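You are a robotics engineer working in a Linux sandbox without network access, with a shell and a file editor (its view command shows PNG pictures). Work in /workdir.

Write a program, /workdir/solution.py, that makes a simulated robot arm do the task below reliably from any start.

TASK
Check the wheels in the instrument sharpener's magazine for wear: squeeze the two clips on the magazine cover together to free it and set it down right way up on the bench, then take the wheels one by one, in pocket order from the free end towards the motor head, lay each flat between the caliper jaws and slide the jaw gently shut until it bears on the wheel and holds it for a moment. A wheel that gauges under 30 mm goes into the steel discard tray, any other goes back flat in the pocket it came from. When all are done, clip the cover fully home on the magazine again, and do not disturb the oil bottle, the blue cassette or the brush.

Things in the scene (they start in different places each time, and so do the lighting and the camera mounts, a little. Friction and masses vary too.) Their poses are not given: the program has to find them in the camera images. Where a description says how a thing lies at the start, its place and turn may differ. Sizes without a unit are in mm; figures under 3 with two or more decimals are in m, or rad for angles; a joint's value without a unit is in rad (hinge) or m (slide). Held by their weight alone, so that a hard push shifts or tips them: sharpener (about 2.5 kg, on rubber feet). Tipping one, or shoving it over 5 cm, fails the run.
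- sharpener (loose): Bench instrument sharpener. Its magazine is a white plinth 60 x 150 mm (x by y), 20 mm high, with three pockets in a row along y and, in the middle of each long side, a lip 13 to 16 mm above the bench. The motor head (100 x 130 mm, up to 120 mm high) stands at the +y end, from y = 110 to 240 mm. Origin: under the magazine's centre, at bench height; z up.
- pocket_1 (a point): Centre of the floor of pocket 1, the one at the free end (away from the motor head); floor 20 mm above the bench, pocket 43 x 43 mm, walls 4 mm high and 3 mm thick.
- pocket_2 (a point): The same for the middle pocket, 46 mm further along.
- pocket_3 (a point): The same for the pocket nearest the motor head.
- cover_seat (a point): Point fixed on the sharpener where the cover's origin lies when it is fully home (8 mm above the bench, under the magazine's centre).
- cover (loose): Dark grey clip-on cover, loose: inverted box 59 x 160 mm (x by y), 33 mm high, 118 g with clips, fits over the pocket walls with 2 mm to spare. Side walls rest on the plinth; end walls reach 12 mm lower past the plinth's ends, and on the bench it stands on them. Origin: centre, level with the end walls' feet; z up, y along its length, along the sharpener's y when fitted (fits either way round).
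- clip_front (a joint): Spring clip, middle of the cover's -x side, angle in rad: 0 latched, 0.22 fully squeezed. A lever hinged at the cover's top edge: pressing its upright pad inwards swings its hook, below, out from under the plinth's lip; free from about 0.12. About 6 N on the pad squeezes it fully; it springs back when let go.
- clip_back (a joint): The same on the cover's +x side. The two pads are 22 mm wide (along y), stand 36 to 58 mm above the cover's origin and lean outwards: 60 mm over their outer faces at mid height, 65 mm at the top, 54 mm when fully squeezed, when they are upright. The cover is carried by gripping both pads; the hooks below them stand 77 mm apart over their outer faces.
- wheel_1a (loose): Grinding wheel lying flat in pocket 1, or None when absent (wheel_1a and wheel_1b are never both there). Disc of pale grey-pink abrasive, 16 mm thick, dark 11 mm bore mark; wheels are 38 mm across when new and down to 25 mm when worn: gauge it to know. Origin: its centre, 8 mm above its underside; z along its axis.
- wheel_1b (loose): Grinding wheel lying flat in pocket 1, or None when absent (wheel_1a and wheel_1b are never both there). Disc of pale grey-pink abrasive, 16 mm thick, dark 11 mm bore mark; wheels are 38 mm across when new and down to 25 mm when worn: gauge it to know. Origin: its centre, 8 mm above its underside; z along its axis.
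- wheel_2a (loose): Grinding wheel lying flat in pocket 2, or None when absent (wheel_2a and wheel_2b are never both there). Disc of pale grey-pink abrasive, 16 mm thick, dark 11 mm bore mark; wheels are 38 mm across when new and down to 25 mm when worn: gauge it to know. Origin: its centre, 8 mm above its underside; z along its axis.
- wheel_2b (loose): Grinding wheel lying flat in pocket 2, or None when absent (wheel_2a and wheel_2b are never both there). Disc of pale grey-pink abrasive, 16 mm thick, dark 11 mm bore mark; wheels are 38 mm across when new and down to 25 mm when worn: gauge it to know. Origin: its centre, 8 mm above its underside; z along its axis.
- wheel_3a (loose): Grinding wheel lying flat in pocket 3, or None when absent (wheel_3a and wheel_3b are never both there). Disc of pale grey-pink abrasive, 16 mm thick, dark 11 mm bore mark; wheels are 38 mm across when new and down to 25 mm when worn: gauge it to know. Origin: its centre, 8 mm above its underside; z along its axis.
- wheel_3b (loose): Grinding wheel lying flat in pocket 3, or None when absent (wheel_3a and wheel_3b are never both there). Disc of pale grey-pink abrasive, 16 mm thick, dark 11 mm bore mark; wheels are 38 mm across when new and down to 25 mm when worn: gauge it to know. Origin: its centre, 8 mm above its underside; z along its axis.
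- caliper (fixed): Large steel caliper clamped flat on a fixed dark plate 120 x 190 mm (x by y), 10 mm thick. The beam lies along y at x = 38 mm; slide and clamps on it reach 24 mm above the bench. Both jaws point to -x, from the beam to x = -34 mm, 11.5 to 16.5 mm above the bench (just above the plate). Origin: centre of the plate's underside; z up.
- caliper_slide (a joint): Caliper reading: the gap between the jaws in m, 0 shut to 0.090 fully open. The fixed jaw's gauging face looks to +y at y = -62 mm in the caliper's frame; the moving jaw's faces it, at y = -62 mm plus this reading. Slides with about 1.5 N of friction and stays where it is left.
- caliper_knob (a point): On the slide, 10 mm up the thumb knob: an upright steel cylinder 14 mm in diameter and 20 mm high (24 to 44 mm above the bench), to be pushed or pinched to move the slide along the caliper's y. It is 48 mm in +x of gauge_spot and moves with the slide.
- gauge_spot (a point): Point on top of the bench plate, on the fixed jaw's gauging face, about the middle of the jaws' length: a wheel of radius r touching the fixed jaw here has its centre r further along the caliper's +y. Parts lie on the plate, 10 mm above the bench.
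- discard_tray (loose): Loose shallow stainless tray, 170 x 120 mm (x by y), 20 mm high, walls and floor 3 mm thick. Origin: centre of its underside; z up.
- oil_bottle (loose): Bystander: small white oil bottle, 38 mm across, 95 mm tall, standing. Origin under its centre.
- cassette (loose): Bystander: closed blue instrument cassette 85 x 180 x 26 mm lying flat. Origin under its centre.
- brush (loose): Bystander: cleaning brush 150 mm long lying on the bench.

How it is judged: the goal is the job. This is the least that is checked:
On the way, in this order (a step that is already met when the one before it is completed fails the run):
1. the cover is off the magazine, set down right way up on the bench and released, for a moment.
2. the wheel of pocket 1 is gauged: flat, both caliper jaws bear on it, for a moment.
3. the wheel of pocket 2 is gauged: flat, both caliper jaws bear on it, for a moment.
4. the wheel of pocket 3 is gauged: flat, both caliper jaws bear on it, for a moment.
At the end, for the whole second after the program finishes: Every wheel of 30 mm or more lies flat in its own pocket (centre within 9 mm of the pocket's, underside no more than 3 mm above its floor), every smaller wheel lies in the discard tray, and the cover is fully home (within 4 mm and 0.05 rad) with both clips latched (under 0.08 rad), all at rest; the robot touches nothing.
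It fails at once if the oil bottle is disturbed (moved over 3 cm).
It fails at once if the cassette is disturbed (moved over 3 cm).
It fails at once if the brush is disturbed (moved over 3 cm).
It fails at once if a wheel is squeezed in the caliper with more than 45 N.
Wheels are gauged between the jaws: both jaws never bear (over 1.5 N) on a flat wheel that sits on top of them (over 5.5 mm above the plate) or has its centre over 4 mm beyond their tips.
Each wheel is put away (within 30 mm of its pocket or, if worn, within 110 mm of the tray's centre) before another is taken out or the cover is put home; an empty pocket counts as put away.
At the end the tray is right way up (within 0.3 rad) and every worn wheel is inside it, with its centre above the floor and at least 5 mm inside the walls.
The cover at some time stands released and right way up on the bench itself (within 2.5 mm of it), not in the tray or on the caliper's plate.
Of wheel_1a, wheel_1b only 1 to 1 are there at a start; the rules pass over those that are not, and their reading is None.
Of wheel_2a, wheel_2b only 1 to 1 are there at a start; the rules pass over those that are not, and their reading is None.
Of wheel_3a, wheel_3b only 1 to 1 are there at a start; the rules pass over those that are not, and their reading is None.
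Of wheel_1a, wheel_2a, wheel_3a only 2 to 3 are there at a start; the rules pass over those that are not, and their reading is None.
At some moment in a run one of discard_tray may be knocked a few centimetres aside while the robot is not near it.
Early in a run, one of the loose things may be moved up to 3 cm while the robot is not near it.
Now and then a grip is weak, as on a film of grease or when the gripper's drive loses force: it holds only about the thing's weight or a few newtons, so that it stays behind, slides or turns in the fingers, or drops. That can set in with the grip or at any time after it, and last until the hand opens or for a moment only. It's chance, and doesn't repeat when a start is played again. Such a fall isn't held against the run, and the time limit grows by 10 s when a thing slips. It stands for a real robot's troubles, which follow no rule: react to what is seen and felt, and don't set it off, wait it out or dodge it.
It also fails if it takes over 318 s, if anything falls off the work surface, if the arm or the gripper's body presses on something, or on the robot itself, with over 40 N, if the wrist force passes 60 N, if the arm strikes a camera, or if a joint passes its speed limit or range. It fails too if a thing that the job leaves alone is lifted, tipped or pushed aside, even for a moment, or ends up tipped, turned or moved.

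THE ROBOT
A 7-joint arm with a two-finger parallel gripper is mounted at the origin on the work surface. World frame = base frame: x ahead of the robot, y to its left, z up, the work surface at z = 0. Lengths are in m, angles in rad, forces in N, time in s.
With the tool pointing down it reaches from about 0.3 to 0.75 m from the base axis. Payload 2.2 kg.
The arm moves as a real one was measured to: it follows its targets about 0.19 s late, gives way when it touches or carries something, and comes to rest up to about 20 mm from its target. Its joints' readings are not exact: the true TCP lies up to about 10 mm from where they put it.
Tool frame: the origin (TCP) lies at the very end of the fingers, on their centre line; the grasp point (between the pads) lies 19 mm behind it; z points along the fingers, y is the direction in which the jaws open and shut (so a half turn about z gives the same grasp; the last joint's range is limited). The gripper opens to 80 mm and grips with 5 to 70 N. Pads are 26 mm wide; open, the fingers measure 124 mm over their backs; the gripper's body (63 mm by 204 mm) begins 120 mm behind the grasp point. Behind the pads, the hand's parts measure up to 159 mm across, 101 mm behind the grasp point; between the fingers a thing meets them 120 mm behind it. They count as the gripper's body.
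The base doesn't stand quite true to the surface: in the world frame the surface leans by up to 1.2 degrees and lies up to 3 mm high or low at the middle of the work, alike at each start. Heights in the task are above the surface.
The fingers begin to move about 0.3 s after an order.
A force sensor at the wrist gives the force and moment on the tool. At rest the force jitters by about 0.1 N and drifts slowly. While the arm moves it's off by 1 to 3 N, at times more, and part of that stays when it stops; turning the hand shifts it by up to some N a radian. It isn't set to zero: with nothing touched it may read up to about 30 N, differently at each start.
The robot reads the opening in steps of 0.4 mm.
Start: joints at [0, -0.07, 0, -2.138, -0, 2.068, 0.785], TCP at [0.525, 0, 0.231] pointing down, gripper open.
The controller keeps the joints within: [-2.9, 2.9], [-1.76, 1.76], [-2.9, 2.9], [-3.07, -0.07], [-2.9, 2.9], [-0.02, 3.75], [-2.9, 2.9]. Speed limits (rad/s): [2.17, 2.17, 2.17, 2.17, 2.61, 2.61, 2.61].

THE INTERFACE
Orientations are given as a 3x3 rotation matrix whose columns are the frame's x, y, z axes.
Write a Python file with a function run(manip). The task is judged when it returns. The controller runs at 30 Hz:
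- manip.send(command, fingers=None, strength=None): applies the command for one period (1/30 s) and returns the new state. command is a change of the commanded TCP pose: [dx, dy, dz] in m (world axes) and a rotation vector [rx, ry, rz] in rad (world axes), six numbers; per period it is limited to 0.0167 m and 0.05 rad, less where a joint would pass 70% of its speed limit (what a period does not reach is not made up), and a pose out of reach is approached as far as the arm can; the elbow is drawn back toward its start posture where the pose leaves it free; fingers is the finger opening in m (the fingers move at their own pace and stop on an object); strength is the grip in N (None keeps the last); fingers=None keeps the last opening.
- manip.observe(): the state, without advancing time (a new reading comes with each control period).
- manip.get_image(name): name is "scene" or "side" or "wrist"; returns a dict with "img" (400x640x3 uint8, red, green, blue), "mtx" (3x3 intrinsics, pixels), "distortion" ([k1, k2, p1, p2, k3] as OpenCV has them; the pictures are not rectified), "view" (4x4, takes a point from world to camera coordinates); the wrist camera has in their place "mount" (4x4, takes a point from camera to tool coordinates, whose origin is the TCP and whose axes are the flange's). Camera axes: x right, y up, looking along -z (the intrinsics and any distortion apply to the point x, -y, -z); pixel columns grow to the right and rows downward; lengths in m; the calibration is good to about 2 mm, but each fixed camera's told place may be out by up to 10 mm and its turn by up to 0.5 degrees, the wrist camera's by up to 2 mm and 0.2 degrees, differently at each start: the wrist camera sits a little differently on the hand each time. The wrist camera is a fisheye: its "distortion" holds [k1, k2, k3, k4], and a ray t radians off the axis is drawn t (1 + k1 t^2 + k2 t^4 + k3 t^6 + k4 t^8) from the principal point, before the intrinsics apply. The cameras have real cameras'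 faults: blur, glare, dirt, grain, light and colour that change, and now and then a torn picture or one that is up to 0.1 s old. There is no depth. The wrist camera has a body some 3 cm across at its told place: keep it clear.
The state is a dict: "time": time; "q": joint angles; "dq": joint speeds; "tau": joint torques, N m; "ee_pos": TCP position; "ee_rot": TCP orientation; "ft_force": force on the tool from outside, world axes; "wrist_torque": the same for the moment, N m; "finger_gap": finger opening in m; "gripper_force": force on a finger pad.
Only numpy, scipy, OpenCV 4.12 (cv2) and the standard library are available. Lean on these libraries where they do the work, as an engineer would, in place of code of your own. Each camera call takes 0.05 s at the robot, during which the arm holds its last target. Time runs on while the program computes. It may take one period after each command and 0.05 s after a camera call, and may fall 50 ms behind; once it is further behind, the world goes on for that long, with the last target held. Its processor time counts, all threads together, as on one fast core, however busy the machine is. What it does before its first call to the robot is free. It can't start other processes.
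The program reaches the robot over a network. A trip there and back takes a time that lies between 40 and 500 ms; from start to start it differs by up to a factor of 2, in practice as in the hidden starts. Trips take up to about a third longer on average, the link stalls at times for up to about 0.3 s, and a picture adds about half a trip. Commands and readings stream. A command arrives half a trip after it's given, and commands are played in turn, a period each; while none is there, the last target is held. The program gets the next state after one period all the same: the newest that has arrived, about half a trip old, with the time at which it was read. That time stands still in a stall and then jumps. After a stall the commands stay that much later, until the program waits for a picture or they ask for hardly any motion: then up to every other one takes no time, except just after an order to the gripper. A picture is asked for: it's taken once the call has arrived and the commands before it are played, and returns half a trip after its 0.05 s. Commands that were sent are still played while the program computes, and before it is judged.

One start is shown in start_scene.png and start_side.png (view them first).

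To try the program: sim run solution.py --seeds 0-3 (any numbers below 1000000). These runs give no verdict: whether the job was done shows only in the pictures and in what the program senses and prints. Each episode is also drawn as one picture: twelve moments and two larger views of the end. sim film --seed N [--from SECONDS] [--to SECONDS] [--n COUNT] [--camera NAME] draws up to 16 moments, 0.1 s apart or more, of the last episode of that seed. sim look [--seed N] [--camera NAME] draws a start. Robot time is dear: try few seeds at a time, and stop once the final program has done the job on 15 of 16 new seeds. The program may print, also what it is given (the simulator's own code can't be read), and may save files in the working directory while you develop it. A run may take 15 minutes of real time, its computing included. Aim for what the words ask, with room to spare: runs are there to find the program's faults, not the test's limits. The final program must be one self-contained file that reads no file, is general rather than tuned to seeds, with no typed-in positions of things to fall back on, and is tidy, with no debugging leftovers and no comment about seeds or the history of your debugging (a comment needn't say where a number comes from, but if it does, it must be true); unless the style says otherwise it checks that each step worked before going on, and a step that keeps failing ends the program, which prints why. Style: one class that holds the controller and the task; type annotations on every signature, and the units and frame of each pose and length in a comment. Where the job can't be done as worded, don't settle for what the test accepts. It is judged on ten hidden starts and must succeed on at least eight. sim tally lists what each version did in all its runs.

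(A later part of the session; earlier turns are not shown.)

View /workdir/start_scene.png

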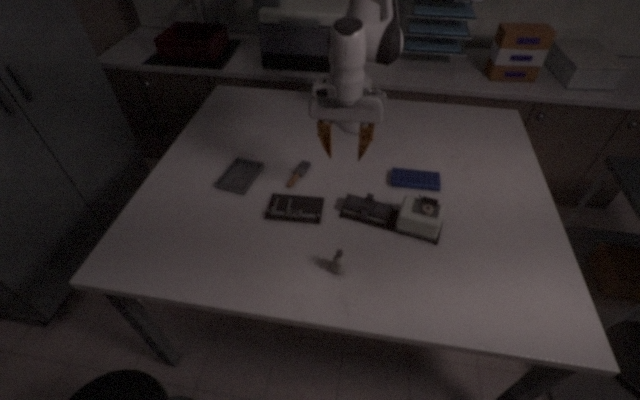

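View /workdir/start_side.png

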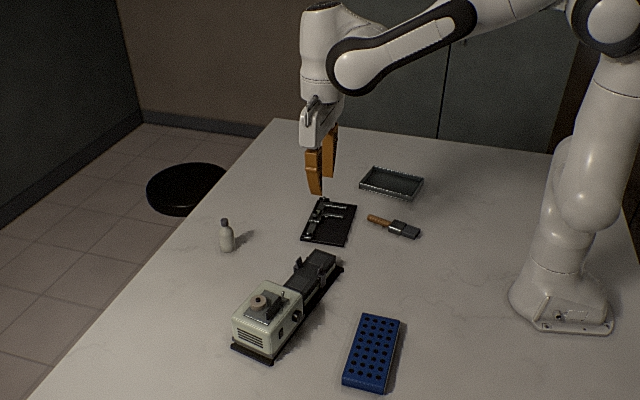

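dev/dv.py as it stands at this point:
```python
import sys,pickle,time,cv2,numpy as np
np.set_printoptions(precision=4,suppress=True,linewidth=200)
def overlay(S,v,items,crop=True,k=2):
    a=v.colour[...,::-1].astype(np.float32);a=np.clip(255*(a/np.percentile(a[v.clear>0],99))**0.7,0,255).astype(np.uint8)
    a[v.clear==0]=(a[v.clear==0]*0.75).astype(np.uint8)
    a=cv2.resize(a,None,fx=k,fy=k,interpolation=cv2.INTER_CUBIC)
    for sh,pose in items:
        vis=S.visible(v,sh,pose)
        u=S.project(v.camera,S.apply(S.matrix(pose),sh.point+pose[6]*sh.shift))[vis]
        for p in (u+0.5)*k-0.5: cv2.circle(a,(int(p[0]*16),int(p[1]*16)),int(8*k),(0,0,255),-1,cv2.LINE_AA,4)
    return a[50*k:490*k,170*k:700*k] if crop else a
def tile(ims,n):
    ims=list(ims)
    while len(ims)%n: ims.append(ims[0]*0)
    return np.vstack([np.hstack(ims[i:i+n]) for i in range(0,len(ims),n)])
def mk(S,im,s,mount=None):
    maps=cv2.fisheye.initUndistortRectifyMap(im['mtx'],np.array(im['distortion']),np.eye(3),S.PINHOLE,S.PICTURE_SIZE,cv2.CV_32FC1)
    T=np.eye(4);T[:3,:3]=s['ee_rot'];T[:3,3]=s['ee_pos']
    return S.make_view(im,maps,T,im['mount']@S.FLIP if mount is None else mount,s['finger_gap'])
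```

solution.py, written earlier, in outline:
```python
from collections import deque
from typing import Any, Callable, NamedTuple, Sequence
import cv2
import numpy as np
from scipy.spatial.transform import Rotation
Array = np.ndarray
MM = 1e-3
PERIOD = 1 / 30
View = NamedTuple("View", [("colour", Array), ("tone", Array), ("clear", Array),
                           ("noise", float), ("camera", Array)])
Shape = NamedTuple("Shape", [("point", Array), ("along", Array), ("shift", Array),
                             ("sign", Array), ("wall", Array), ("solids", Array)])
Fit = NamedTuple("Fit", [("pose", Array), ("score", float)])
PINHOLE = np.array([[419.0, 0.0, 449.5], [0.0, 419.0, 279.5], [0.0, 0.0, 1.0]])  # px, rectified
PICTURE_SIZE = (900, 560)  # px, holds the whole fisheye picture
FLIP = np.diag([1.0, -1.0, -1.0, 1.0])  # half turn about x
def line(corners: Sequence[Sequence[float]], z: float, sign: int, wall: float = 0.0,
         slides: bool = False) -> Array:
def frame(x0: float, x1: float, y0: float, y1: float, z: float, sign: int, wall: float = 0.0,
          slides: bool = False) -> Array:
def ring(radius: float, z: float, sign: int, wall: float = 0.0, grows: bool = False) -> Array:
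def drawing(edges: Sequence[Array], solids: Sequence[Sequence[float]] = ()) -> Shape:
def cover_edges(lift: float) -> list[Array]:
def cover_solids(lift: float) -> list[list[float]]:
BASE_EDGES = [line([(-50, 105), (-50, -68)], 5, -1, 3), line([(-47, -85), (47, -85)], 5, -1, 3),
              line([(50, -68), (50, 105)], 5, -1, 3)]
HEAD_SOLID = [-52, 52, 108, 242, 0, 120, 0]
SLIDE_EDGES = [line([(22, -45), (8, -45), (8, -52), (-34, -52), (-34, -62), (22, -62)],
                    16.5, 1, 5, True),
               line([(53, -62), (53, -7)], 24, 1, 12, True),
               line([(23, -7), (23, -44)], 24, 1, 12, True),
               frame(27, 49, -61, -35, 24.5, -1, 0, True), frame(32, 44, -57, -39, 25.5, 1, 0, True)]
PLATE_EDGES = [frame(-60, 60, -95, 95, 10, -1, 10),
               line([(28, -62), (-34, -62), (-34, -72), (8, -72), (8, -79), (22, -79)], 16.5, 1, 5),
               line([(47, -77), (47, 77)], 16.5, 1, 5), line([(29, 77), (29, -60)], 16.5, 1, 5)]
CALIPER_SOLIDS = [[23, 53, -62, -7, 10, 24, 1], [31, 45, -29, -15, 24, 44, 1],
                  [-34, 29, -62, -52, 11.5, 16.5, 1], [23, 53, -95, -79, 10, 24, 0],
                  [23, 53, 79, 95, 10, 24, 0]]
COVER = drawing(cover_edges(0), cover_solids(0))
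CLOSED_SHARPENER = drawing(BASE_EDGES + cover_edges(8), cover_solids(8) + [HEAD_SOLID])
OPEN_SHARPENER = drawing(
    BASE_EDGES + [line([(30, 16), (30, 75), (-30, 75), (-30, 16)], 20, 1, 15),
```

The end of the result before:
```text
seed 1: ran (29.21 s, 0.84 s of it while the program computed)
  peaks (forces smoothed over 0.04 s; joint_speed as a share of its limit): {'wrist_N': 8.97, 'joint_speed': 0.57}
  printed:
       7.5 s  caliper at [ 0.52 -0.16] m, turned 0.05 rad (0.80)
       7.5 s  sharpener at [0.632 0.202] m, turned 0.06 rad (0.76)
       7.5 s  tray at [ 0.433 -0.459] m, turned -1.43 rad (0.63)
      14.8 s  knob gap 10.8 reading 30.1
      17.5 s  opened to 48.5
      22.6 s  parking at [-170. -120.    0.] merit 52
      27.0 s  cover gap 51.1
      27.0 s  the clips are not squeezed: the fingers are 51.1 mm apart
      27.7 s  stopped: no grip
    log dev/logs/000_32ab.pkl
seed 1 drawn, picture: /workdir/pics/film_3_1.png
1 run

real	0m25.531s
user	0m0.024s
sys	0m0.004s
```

```bash
cd /workdir/dev; cat > show.py <<'E'
from dv import *
import glob,importlib
sys.path.insert(0,'/workdir');import solution as S
def load(n): return pickle.load(open(sorted(glob.glob(f'/workdir/dev/logs/{int(n):03d}_*.pkl'))[0] if str(n).isdigit() else glob.glob(f'/workdir/dev/logs/{n}*')[0],'rb'))
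def view(L,i):
    n,im,s,who,lean=L['pics'][i];v=mk(S,im,s);f=[x for x in L['fits'] if x[0]==i]
    if f: v=v._replace(camera=f[-1][5])
    return v,f
if __name__=='__main__':
    L=load(sys.argv[1])
    if len(sys.argv)==2:
        for i,p in enumerate(L['pics']):
            print(i,round(p[2]['time'],1),p[3],p[4].round(3),[(x[1],round(x[4],2)) for x in L['fits'] if x[0]==i])
    else:
        ids=eval(sys.argv[2]);k=float(sys.argv[3]) if len(sys.argv)>3 else 1;ims=[]
        for i in ids:
            v,f=view(L,i);last={x[1]:x for x in f if hasattr(S,x[1])}
            if 'CALIPER' in last: last.pop('PLATE',None)
            a=overlay(S,v,[(getattr(S,n),x[3]) for n,x in last.items()] if len(sys.argv)<5 else [],crop=False,k=2)
            a=cv2.resize(a[100:1000,330:1440] if k>0 else a,None,fx=abs(k)/2,fy=abs(k)/2,interpolation=cv2.INTER_AREA)
            cv2.putText(a,f"{i} t={L['pics'][i][2]['time']:.1f} "+' '.join(f'{n[:6]}:{x[4]:.2f}' for n,x in last.items()),(5,18),0,0.5,(255,0,0),1);ims.append(a)
        cv2.imwrite('/workdir/dev/m1.png',tile(ims,max(1,int(2000/ims[0].shape[1]))))
E
cat > tr.py <<'E'
from show import *
L=load(sys.argv[1]);a,b=float(sys.argv[2]),float(sys.argv[3]);k=int(sys.argv[4]) if len(sys.argv)>4 else 3
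f0=None
for s,ref,cmd,bias,fg in L['steps'][::k]:
    if a<=s['time']<=b:
        T=np.eye(4);T[:3,:3]=s['ee_rot'];T[:3,3]=s['ee_pos'];p=S.pose_of(T@S.FLIP,ref[5])
        if f0 is None:f0=s['ft_force']
        print('%.2f'%s['time'],(ref[:3]*1e3).round(1),'err',((p-ref)*1e3).round(1),'F',(s['ft_force']-f0).round(1),'gap %.1f/%.0f %.1f'%(s['finger_gap']*1e3,fg*1e3,s['gripper_force']))
print(bias)
E
python3 show.py 0; python3 tr.py 0 10 28 4; python3 show.py 0 "range(1,10)" 1.15
```

View /workdir/dev/m1.png

```text
0 0.1 _init<run<run<main [0. 0.] []
1 2.8 survey<do_job<run<run [0. 0.] []
2 4.9 survey<do_job<run<run [0. 0.] []
3 7.5 survey<do_job<run<run [0. 0.] [('PLATE', 0.8), ('CLOSED_SHARPENER', 0.84), ('TRAY', 0.54)]
4 10.4 locate<locate_caliper<open_caliper<do_job [0. 0.] [('PLATE', 0.84), ('PLATE', 0.84), ('PLATE', 0.84), ('CALIPER', 0.99)]
5 12.2 locate<locate_caliper<pinch_knob<open_caliper [-0.015  0.004] [('PLATE', 0.85), ('PLATE', 0.85), ('PLATE', 0.85), ('CALIPER', 0.98)]
6 17.5 locate<locate_caliper<open_caliper<do_job [-0.015  0.005] [('PLATE', 0.82), ('CALIPER', 0.97)]
7 22.6 locate<take_cover_off<do_job<run [-0.015  0.005] [('CLOSED_SHARPENER', 0.81), ('CLOSED_SHARPENER', 0.83), ('CLOSED_SHARPENER', 0.84)]
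8 22.9 locate<take_cover_off<do_job<run [-0.018  0.002] [('COVER', 0.94)]
10.01 [ 529.  -129.4  125.4] err [-2.7  1.9 -1.   0.7 15.8  9.7] F [0. 0. 0.] gap 80.1/80 0.0
10.14 [ 529.  -129.4  125.4] err [-2.4  1.8 -1.1  0.6 15.1  5.8] F [0.3 0.2 0.8] gap 80.1/80 0.0
10.53 [ 529.6 -129.5  124.2] err [-1.1  1.   0.6 -0.8  8.1  4.6] F [-0.2  0.5  0.7] gap 80.1/30 0.0
10.66 [ 533.6 -130.   117.1] err [-5.   1.4  7.8  1.   7.1  1.1] F [0.2 0.7 0.8] gap 80.1/30 0.0
10.79 [ 541.1 -130.9  103.5] err [-12.1   2.2  21.2   4.    4.3  -5.1] F [0.  0.7 1.2] gap 80.1/30 0.0
10.93 [ 550.7 -132.1   86.1] err [-19.3   2.7  34.3   7.1  -2.2 -13. ] F [-0.1  0.4  1.2] gap 75.1/30 0.0
11.06 [ 557.3 -132.9   74.1] err [-20.9   2.8  34.8   9.   -5.5 -17.1] F [-1.2  0.5  1.5] gap 62.7/30 0.0
11.19 [ 560.4 -133.2   68.5] err [-16.6   1.7  23.7   4.6  -2.2 -10.4] F [-0.4  0.7  1. ] gap 49.5/30 0.0
11.32 [ 560.6 -133.3   68.1] err [-9.8  0.5  8.3  1.1  3.7 -2.9] F [0.3 1.2 0.1] gap 36.0/30 0.0
11.46 [ 560.6 -133.3   68.1] err [-5.1 -0.2 -1.3  0.3  8.2  0.3] F [0.4 0.3 0. ] gap 30.2/30 0.0
11.59 [ 560.6 -133.3   68.1] err [-2.5 -0.8 -3.4  0.1  8.7  0.7] F [-0.   0.3  0.3] gap 30.2/30 0.0
11.72 [ 560.6 -133.3   68.1] err [-0.5 -1.2 -2.  -0.7  5.2  0.8] F [0.  0.  0.5] gap 30.2/30 0.0
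11.86 [ 560.6 -133.3   68.1] err [ 0.5 -1.  -1.2 -0.9  3.3  1.3] F [-0.1  0.3  0.6] gap 30.2/30 0.0
11.99 [ 560.6 -133.3   68.1] err [ 0.7 -0.6 -0.8 -0.9  2.6  2. ] F [ 0.4 -0.2  0.6] gap 30.2/30 0.0
12.38 [ 560.4 -133.1   65.2] err [ 1.  -0.4  2.3 -0.9  2.1  2.4] F [0.1 0.1 0.3] gap 30.2/30 0.0
12.51 [ 559.9 -132.6   54.9] err [ 1.5 -0.9 12.6 -1.3  1.4  1.5] F [0.2 0.2 0.7] gap 30.2/30 0.0
12.64 [ 559.6 -132.2   48. ] err [ 1.  -1.  18.  -1.5  1.1  1. ] F [-0.   0.4  1.4] gap 30.2/30 0.0
12.78 [ 559.6 -132.2   47.5] err [-0.2 -0.5 11.9 -1.6 -0.1  1.4] F [-0.1  0.3  1.1] gap 30.2/30 0.0
12.91 [ 559.6 -132.2   47.5] err [-1.5  0.1  3.4 -0.9  2.5  2.1] F [0.5 0.4 0. ] gap 30.2/30 0.0
13.04 [ 559.6 -132.2   47.5] err [-1.9  0.2 -0.9 -0.4  4.8  2.3] F [0.1 0.3 0.6] gap 30.2/30 0.0
13.18 [ 559.6 -132.2   47.5] err [-1.8  0.2 -1.2 -0.4  4.5  2.4] F [0.1 0.4 0.5] gap 30.2/30 0.0
13.31 [ 559.5 -132.2   42.2] err [-1.4  0.1  4.2 -0.7  3.2  2.4] F [0.3 0.4 0.8] gap 30.2/30 0.0
13.44 [ 559.5 -132.2   36.8] err [-1.   0.   9.6 -1.   1.9  2.4] F [-0.1  0.3  0.9] gap 30.2/30 0.0
13.57 [ 559.5 -132.2   31.5] err [-0.4 -0.1 13.3 -1.3  0.3  2.5] F [-0.   0.3  1. ] gap 30.2/30 0.0
13.71 [ 559.5 -132.2   27.5] err [-0.1 -0.1 12.6 -1.4  0.1  2.6] F [-0.   0.5  0.6] gap 30.2/30 0.0
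13.84 [ 559.5 -132.2   27.5] err [-0.1 -0.1  6.1 -1.2  0.9  2.8] F [ 0.2  0.4 -0. ] gap 30.2/30 0.0
13.97 [ 559.5 -132.2   27.5] err [-0.5 -0.   0.6 -0.9  2.5  3. ] F [0.4 0.4 0.6] gap 30.2/30 0.0
14.11 [ 559.5 -132.2   27.5] err [-0.8  0.1 -1.2 -0.7  3.4  3. ] F [0.1 0.4 0.7] gap 30.2/0 0.0
14.24 [ 559.5 -132.2   27.5] err [-0.5  0.  -1.1 -0.8  2.7  3. ] F [0.2 0.8 0.8] gap 30.2/0 0.0
14.38 [ 559.5 -132.2   27.5] err [-0.5 -0.  -1.1 -0.9  2.5  3. ] F [0.  0.6 0.8] gap 30.2/0 0.0
14.51 [ 559.5 -132.2   27.5] err [-0.4 -0.  -1.1 -0.9  2.5  3. ] F [0.2 0.8 0.7] gap 22.4/0 0.0
14.64 [ 559.5 -132.2   27.5] err [-2.3 -0.1 -1.8 -0.1  6.   2.2] F [-4.6  1.7  8.7] gap 10.8/0 25.0
14.78 [ 559.5 -132.2   27.5] err [-2.2 -0.2 -1.6 -0.2  5.7  2.1] F [-3.2  0.6  2.5] gap 10.8/0 25.0
14.91 [ 557.1 -129.6   25.9] err [ 0.2 -2.7  0.  -0.  -0.  -0. ] F [-3.5  0.4  2.6] gap 10.8/0 25.0
15.04 [ 556.7 -124.2   25.9] err [ 0.5 -8.2 -0.1  0.   0.2 -0.5] F [-2.4  0.3  3.5] gap 10.8/0 25.0
15.18 [ 556.3 -118.7   25.9] err [  0.9 -13.4  -0.1   0.1   0.2  -4.6] F [-1.8 -1.5  3. ] gap 10.8/0 25.0
15.31 [ 555.9 -113.3   25.9] err [  1.1 -16.4  -0.    0.2   0.8  -6.7] F [-1.4 -1.4  1.8] gap 10.8/0 25.0
15.44 [ 555.7 -110.6   25.9] err [  1.1 -13.7  -0.    0.3   1.9  -7.1] F [-0.8 -1.7  2.5] gap 10.8/0 25.0
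15.57 [ 555.7 -110.6   25.9] err [ 0.8 -7.7  0.  -1.1  3.4 -6.1] F [-1.1 -1.2  1.6] gap 10.8/0 25.0
15.71 [ 555.7 -110.6   25.9] err [ 0.6 -3.8  0.1 -1.5  4.1 -5.2] F [-1.1 -0.8  1.3] gap 10.8/0 25.0
15.84 [ 555.7 -110.6   25.9] err [ 0.6 -3.3  0.1 -1.6  3.8 -4.9] F [-0.8 -0.9  1.5] gap 10.8/30 25.0
15.97 [ 555.7 -110.6   25.9] err [ 0.6 -3.3  0.1 -1.6  3.8 -4.9] F [-0.7 -0.7  1.5] gap 10.8/30 25.0
16.11 [ 555.7 -110.6   25.9] err [ 0.6 -3.3  0.1 -1.6  3.8 -4.9] F [-0.9 -1.1  1.6] gap 11.2/30 13.9
16.24 [ 555.7 -110.6   25.9] err [ 0.8 -2.6  0.1 -1.3  3.1 -4.5] F [-0.2  0.6  0.8] gap 21.7/30 0.0
16.38 [ 556.5 -112.    26.3] err [-0.   0.3 -0.6  0.1  0.   0.1] F [-0.   0.3  0.9] gap 29.4/30 0.0
16.51 [ 556.5 -112.    33.5] err [-0.1  0.7 -8.   0.1  0.1  0.4] F [-0.1  0.1  0.5] gap 29.8/30 0.0
16.64 [ 556.5 -112.    48.9] err [  0.    0.6 -23.1   0.   -0.3  -1.2] F [0.3 0.3 0.3] gap 30.2/30 0.0
16.77 [ 556.5 -112.    62.4] err [  0.3   0.6 -32.7  -0.2  -1.3  -1.3] F [ 0.4  0.2 -0.5] gap 30.2/30 0.0
16.91 [ 556.5 -112.    67.6] err [ -0.2   0.6 -26.   -0.    0.6  -1.8] F [ 0.4  0.1 -0.3] gap 30.2/30 0.0
17.04 [ 556.5 -112.    67.6] err [  0.3   0.3 -10.   -0.7  -1.6  -2.3] F [0.1 0.2 1. ] gap 30.2/30 0.0
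17.18 [ 556.5 -112.    67.6] err [ 0.7  0.2  0.4 -1.5 -5.7 -2.6] F [0.4 0.9 1.1] gap 30.2/30 0.0
17.31 [ 556.5 -112.    67.6] err [ 0.9  0.2  2.5 -1.7 -6.9 -2.7] F [ 0.2  0.6 -0.1] gap 30.2/30 0.0
17.67 [ 556.5 -112.    70.7] err [-0.7  0.5 -3.2 -0.7 -1.  -2.7] F [-0.1  0.5  0.5] gap 30.2/80 0.0
17.80 [ 556.5 -112.    82. ] err [ -1.    0.5 -15.2  -0.4   0.3  -2.7] F [-0.4  0.8  0.2] gap 30.2/80 0.0
17.93 [ 556.5 -112.   100.2] err [  0.2   0.2 -31.5  -0.6  -0.4  -2.8] F [ 0.   1.2 -0.1] gap 30.2/80 0.0
18.07 [ 556.5 -112.   113.6] err [  1.6  -0.1 -36.1  -0.4   2.1  -3.1] F [0.5 0.9 0.1] gap 37.5/80 0.0
18.20 [ 556.5 -112.   118.7] err [  2.8  -0.6 -24.6  -0.6   2.9  -3.8] F [0.8 0.4 0.8] gap 50.7/80 0.0
18.33 [ 557.2 -109.1  118.8] err [  2.6  -3.7  -7.6  -1.5  -0.6 -34.8] F [0.8 0.5 1.1] gap 63.9/80 0.0
18.47 [ 559.1 -101.4  118.9] err [   0.5  -11.     1.6   -2.2   -4.4 -110.8] F [-0.2  0.   1.6] gap 77.0/80 0.0
18.60 [562.2 -89.  119.1] err [  -1.7  -20.4    2.7   -1.6   -5.7 -204.8] F [-0.2 -0.1  0.4] gap 79.7/80 0.0
18.73 [566.1 -73.2 119.4] err [  -4.7  -28.6    2.    -0.8   -4.1 -289. ] F [ 0.1 -1.4  0.8] gap 80.1/80 0.0
18.87 [570.  -57.3 119.6] err [  -7.1  -31.9    1.3    0.1   -2.6 -329.1] F [ 0.7 -0.8  1.5] gap 80.1/80 0.0
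19.00 [573.9 -41.4 119.9] err [  -8.7  -31.5    1.1    0.8   -2.5 -340.5] F [ 1.  -0.3 -0.2] gap 80.1/80 0.0
19.13 [577.9 -25.5 120.2] err [ -10.6  -30.3    1.     1.    -2.5 -343. ] F [ 1.7 -1.8  0.2] gap 80.1/80 0.0
19.27 [581.8  -9.5 120.4] err [ -11.9  -30.2    1.5    0.5   -4.1 -343.5] F [ 2.8 -1.5 -0.1] gap 80.1/80 0.0
19.40 [585.7   6.4 120.7] err [ -10.   -30.7    2.1    0.6   -8.7 -343.6] F [ 3.8 -2.1  0.5] gap 80.1/80 0.0
19.53 [589.7  22.3 121. ] err [  -8.3  -31.1    1.4    1.6  -11.4 -343.7] F [ 4.1 -1.9  0.3] gap 80.1/80 0.0
19.67 [593.6  38.2 121.2] err [  -7.3  -31.     0.5    2.9  -13.9 -343.7] F [ 3.3 -1.3  0.6] gap 80.1/80 0.0
19.80 [597.5  54.2 121.5] err [  -6.4  -30.7    0.2    4.5  -17.4 -343.6] F [ 6.3 -1.5  0.5] gap 80.1/80 0.0
19.93 [601.5  70.1 121.7] err [  -5.6  -30.2    0.2    6.5  -21.3 -343.4] F [ 5.6 -0.6  0.3] gap 80.1/80 0.0
20.07 [605.4  86.  122. ] err [  -7.2  -30.     0.3    7.5  -16.2 -343.3] F [ 5.1 -0.1  0.9] gap 80.1/80 0.0
20.20 [609.3 101.9 122.3] err [  -8.8  -30.1    1.     7.8  -10.2 -343.4] F [6.4 1.9 1.2] gap 80.1/80 0.0
20.33 [613.3 117.9 122.5] err [  -9.1  -30.1    1.5    8.4   -9.2 -343.4] F [6.9 1.2 0.4] gap 80.1/80 0.0
20.47 [617.2 133.8 122.8] err [  -9.4  -30.1    1.5    9.2   -8.7 -343.4] F [ 7.6  1.7 -0.3] gap 80.1/80 0.0
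20.60 [621.1 149.7 123.1] err [  -9.6  -30.2    1.4    9.9   -7.9 -343.4] F [6.4 2.2 0. ] gap 80.1/80 0.0
20.73 [625.1 165.6 123.3] err [  -9.9  -30.2    1.3   10.5   -7.  -343.3] F [7.3 3.2 0.7] gap 80.1/80 0.0
20.87 [628.4 179.2 123.5] err [  -9.6  -27.8    1.3   10.9   -6.1 -319. ] F [6.7 3.  0.2] gap 80.1/80 0.0
21.00 [630.6 188.1 123.7] err [  -8.2  -20.9    1.4   11.4   -5.4 -249.6] F [6.8 5.4 0.6] gap 80.1/80 0.0
21.13 [631.6 192.2 123.8] err [  -5.9  -11.3    1.2   12.3   -4.8 -158.4] F [6.4 6.1 0.1] gap 80.1/80 0.0
21.27 [631.7 192.5 123.8] err [ -3.3  -1.7   0.8  13.8  -4.  -70.1] F [6.7 6.3 0.1] gap 80.1/80 0.0
21.40 [631.7 192.5 123.8] err [ -1.7   3.8   0.3  15.8  -3.3 -24.3] F [6.1 5.9 0.7] gap 80.1/80 0.0
21.53 [631.7 192.5 123.8] err [ -0.3   4.   -0.1  12.9  -4.4 -10. ] F [5.9 6.  0.9] gap 80.1/80 0.0
21.67 [631.7 192.5 123.8] err [ 0.9  1.7 -0.3  6.7 -6.1 -6.3] F [6.  5.7 0.9] gap 80.1/80 0.0
21.80 [631.7 192.5 123.8] err [ 1.6 -0.8 -0.6 -0.5 -6.6 -5. ] F [6.5 6.  0.9] gap 80.1/80 0.0
21.93 [631.7 192.5 123.8] err [ 2.1 -2.4 -0.7 -6.8 -7.  -1.6] F [6.1 5.9 0.4] gap 80.1/80 0.0
22.07 [631.7 192.5 123.8] err [ 1.8 -1.6 -0.8 -5.5 -5.4 -0.5] F [6.9 5.8 0.6] gap 80.1/80 0.0
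22.20 [631.7 192.5 123.8] err [ 0.4  2.  -0.9  7.7  0.5 -3. ] F [6.3 5.6 0.8] gap 80.1/80 0.0
22.33 [631.7 192.5 123.8] err [ 0.1  3.  -1.  13.8  3.3 -3.9] F [6.3 5.7 0.9] gap 80.1/80 0.0
22.96 [631.6 193.5 121.1] err [ 0.8 -0.6  0.7 -0.9  0.8 -2.6] F [6.3 6.1 0.9] gap 80.1/80 0.0
23.09 [631.4 197.3 111.5] err [ 1.2 -4.6 10.4  0.4  3.5 -6.5] F [6.2 6.1 0.8] gap 80.1/80 0.0
23.23 [631.  203.7  95.3] err [  1.4 -11.   26.    0.8   8.2 -11.7] F [6.8 5.6 1.1] gap 80.1/80 0.0
23.36 [630.6 208.8  82.2] err [  1.4 -13.2  33.4   1.    8.  -11. ] F [5.9 5.4 1.9] gap 80.1/80 0.0
23.49 [630.5 211.2  76.1] err [ 0.5 -8.5 25.   3.2  6.  -4.5] F [6.3 4.8 0.3] gap 80.1/80 0.0
23.62 [630.5 211.4  75.7] err [-1.  -2.   8.8  3.6  6.6  0.9] F [6.  5.4 0.2] gap 80.1/80 0.0
23.76 [630.5 211.4  75.7] err [-1.6  1.  -1.2  1.8  7.6  4.3] F [6.3 6.1 0. ] gap 80.1/80 0.0
23.89 [630.5 211.4  75.7] err [-1.2  0.4 -3.1 -1.2  6.7  4.5] F [6.5 5.8 1. ] gap 80.1/80 0.0
24.02 [630.5 211.4  75.7] err [-0.2 -0.9 -3.1 -3.4  4.2  3.3] F [6.4 6.3 0.3] gap 80.1/80 0.0
24.16 [630.5 211.4  75.7] err [ 0.7 -2.  -2.1 -5.8  1.4  2.5] F [5.8 5.8 0.8] gap 80.1/80 0.0
24.29 [630.5 211.4  75.7] err [ 1.2 -1.3 -0.2 -4.2 -0.9  0.5] F [6.3 5.7 0.8] gap 80.1/80 0.0
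24.43 [630.5 211.4  75.7] err [ 0.5  1.7  0.9  5.   1.2 -6.6] F [6.4 5.7 0.4] gap 80.1/80 0.0
24.56 [630.5 211.4  75.7] err [ -0.1   3.2   0.9  10.1   3.2 -11.3] F [6.2 5.9 0.5] gap 80.1/80 0.0
24.69 [630.5 211.4  75.7] err [  0.2   2.2   0.8   7.5   2.7 -12. ] F [6.3 6.1 0.3] gap 80.1/80 0.0
24.82 [630.5 211.4  75.7] err [ 0.6  0.6  0.5  2.8  1.5 -5.5] F [6.2 6.1 0.5] gap 80.1/80 0.0
24.96 [630.5 211.4  75.7] err [ 0.9 -0.3  0.4 -0.3  0.7 -0.4] F [6.7 6.1 0.6] gap 80.1/80 0.0
25.09 [630.5 211.4  73. ] err [ 0.9 -0.7  2.9 -2.4  0.1  1. ] F [6.7 5.7 0.7] gap 80.1/80 0.0
25.23 [630.5 211.3  67.8] err [ 0.9 -0.9  8.1 -4.4 -0.4  1.5] F [6.2 6.  0.7] gap 80.1/80 0.0
25.36 [630.6 211.3  62.5] err [ 0.6 -1.5 12.3 -6.5 -0.9  1.7] F [6.3 6.2 0.6] gap 80.1/80 0.0
25.49 [630.6 211.3  57.2] err [-0.1 -1.4 13.9 -5.6 -1.1  0.9] F [6.3 5.7 0.4] gap 80.1/80 0.0
25.62 [630.7 211.3  52. ] err [-0.8 -0.5 13.3 -1.   0.8 -2.8] F [6.5 5.6 0.4] gap 80.1/80 0.0
25.76 [630.7 211.3  50.7] err [-1.  -0.   8.4  2.   2.5 -5.9] F [6.2 5.7 0.5] gap 80.1/80 0.0
25.89 [630.7 211.3  50.7] err [-0.8 -0.3  2.9  1.4  2.6 -6.4] F [6.3 6.2 0.1] gap 80.1/80 0.0
26.02 [630.7 211.3  50.7] err [-0.8 -0.7  0.1 -0.4  2.9 -5.7] F [6.4 5.7 0.2] gap 80.1/80 0.0
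26.16 [630.7 211.3  50.7] err [-0.6 -0.9 -0.  -1.9  2.  -1.7] F [6.2 5.5 0.4] gap 80.1/0 0.0
26.29 [630.7 211.3  50.7] err [-0.2 -1.2 -0.  -3.1  0.8  2.4] F [6.4 5.8 0.5] gap 80.1/0 0.0
26.43 [630.7 211.3  50.7] err [-0.  -1.4 -0.  -4.3  0.   4.1] F [6.2 5.7 0.5] gap 80.1/0 0.0
26.56 [630.7 211.3  50.7] err [ 0.1 -1.5 -0.  -5.  -0.3  4.7] F [6.1 5.7 0.3] gap 77.8/0 0.0
26.69 [630.7 211.3  50.7] err [ 0.2 -1.5 -0.  -5.1 -0.9  4.9] F [6.1 5.8 0.6] gap 65.8/0 0.4
26.82 [630.7 211.3  50.7] err [ 0.7 -1.5 -0.  -4.7 -2.2  4.9] F [ 6.1  5.6 -0.5] gap 52.6/0 7.8
26.96 [630.7 211.3  50.7] err [ 0.6 -1.5 -0.2 -4.9 -1.9  5. ] F [ 6.6  5.8 -0.6] gap 51.1/0 30.0
27.09 [631.3 209.7  50.5] err [-0.  -0.  -0.  -0.1  0.   0. ] F [ 6.7  5.9 -0.6] gap 51.1/80 30.0
27.23 [631.3 209.7  50.5] err [-0.  -0.  -0.  -0.1  0.1  0. ] F [ 6.9  5.7 -0.7] gap 51.1/80 30.0
27.36 [631.3 209.7  50.5] err [-0.  -0.  -0.1 -0.1  0.1  0. ] F [ 6.6  5.7 -0.5] gap 51.5/80 16.5
27.49 [631.3 209.7  50.5] err [ 0.1 -0.  -0.  -0.  -0.2  0.1] F [5.9 5.8 1.6] gap 61.9/80 1.3
27.62 [631.3 209.7  50.5] err [ 0.2  0.  -0.   0.3 -0.4 -0.1] F [6.1 5.6 0.6] gap 75.1/80 0.0
[-0.0486 -1.5919  0.0321  0.6279  0.0014  0.0725  0.0472]
Traceback (most recent call last):
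  File "/workdir/dev/show.py", line 17, in <module>
    v,f=view(L,i);last={x[1]:x for x in f if hasattr(S,x[1])}
        ~~~~^^^^^
  File "/workdir/dev/show.py", line 6, in view
    n,im,s,who,lean=L['pics'][i];v=mk(S,im,s);f=[x for x in L['fits'] if x[0]==i]
                    ~~~~~~~~~^^^
IndexError: list index out of range
```

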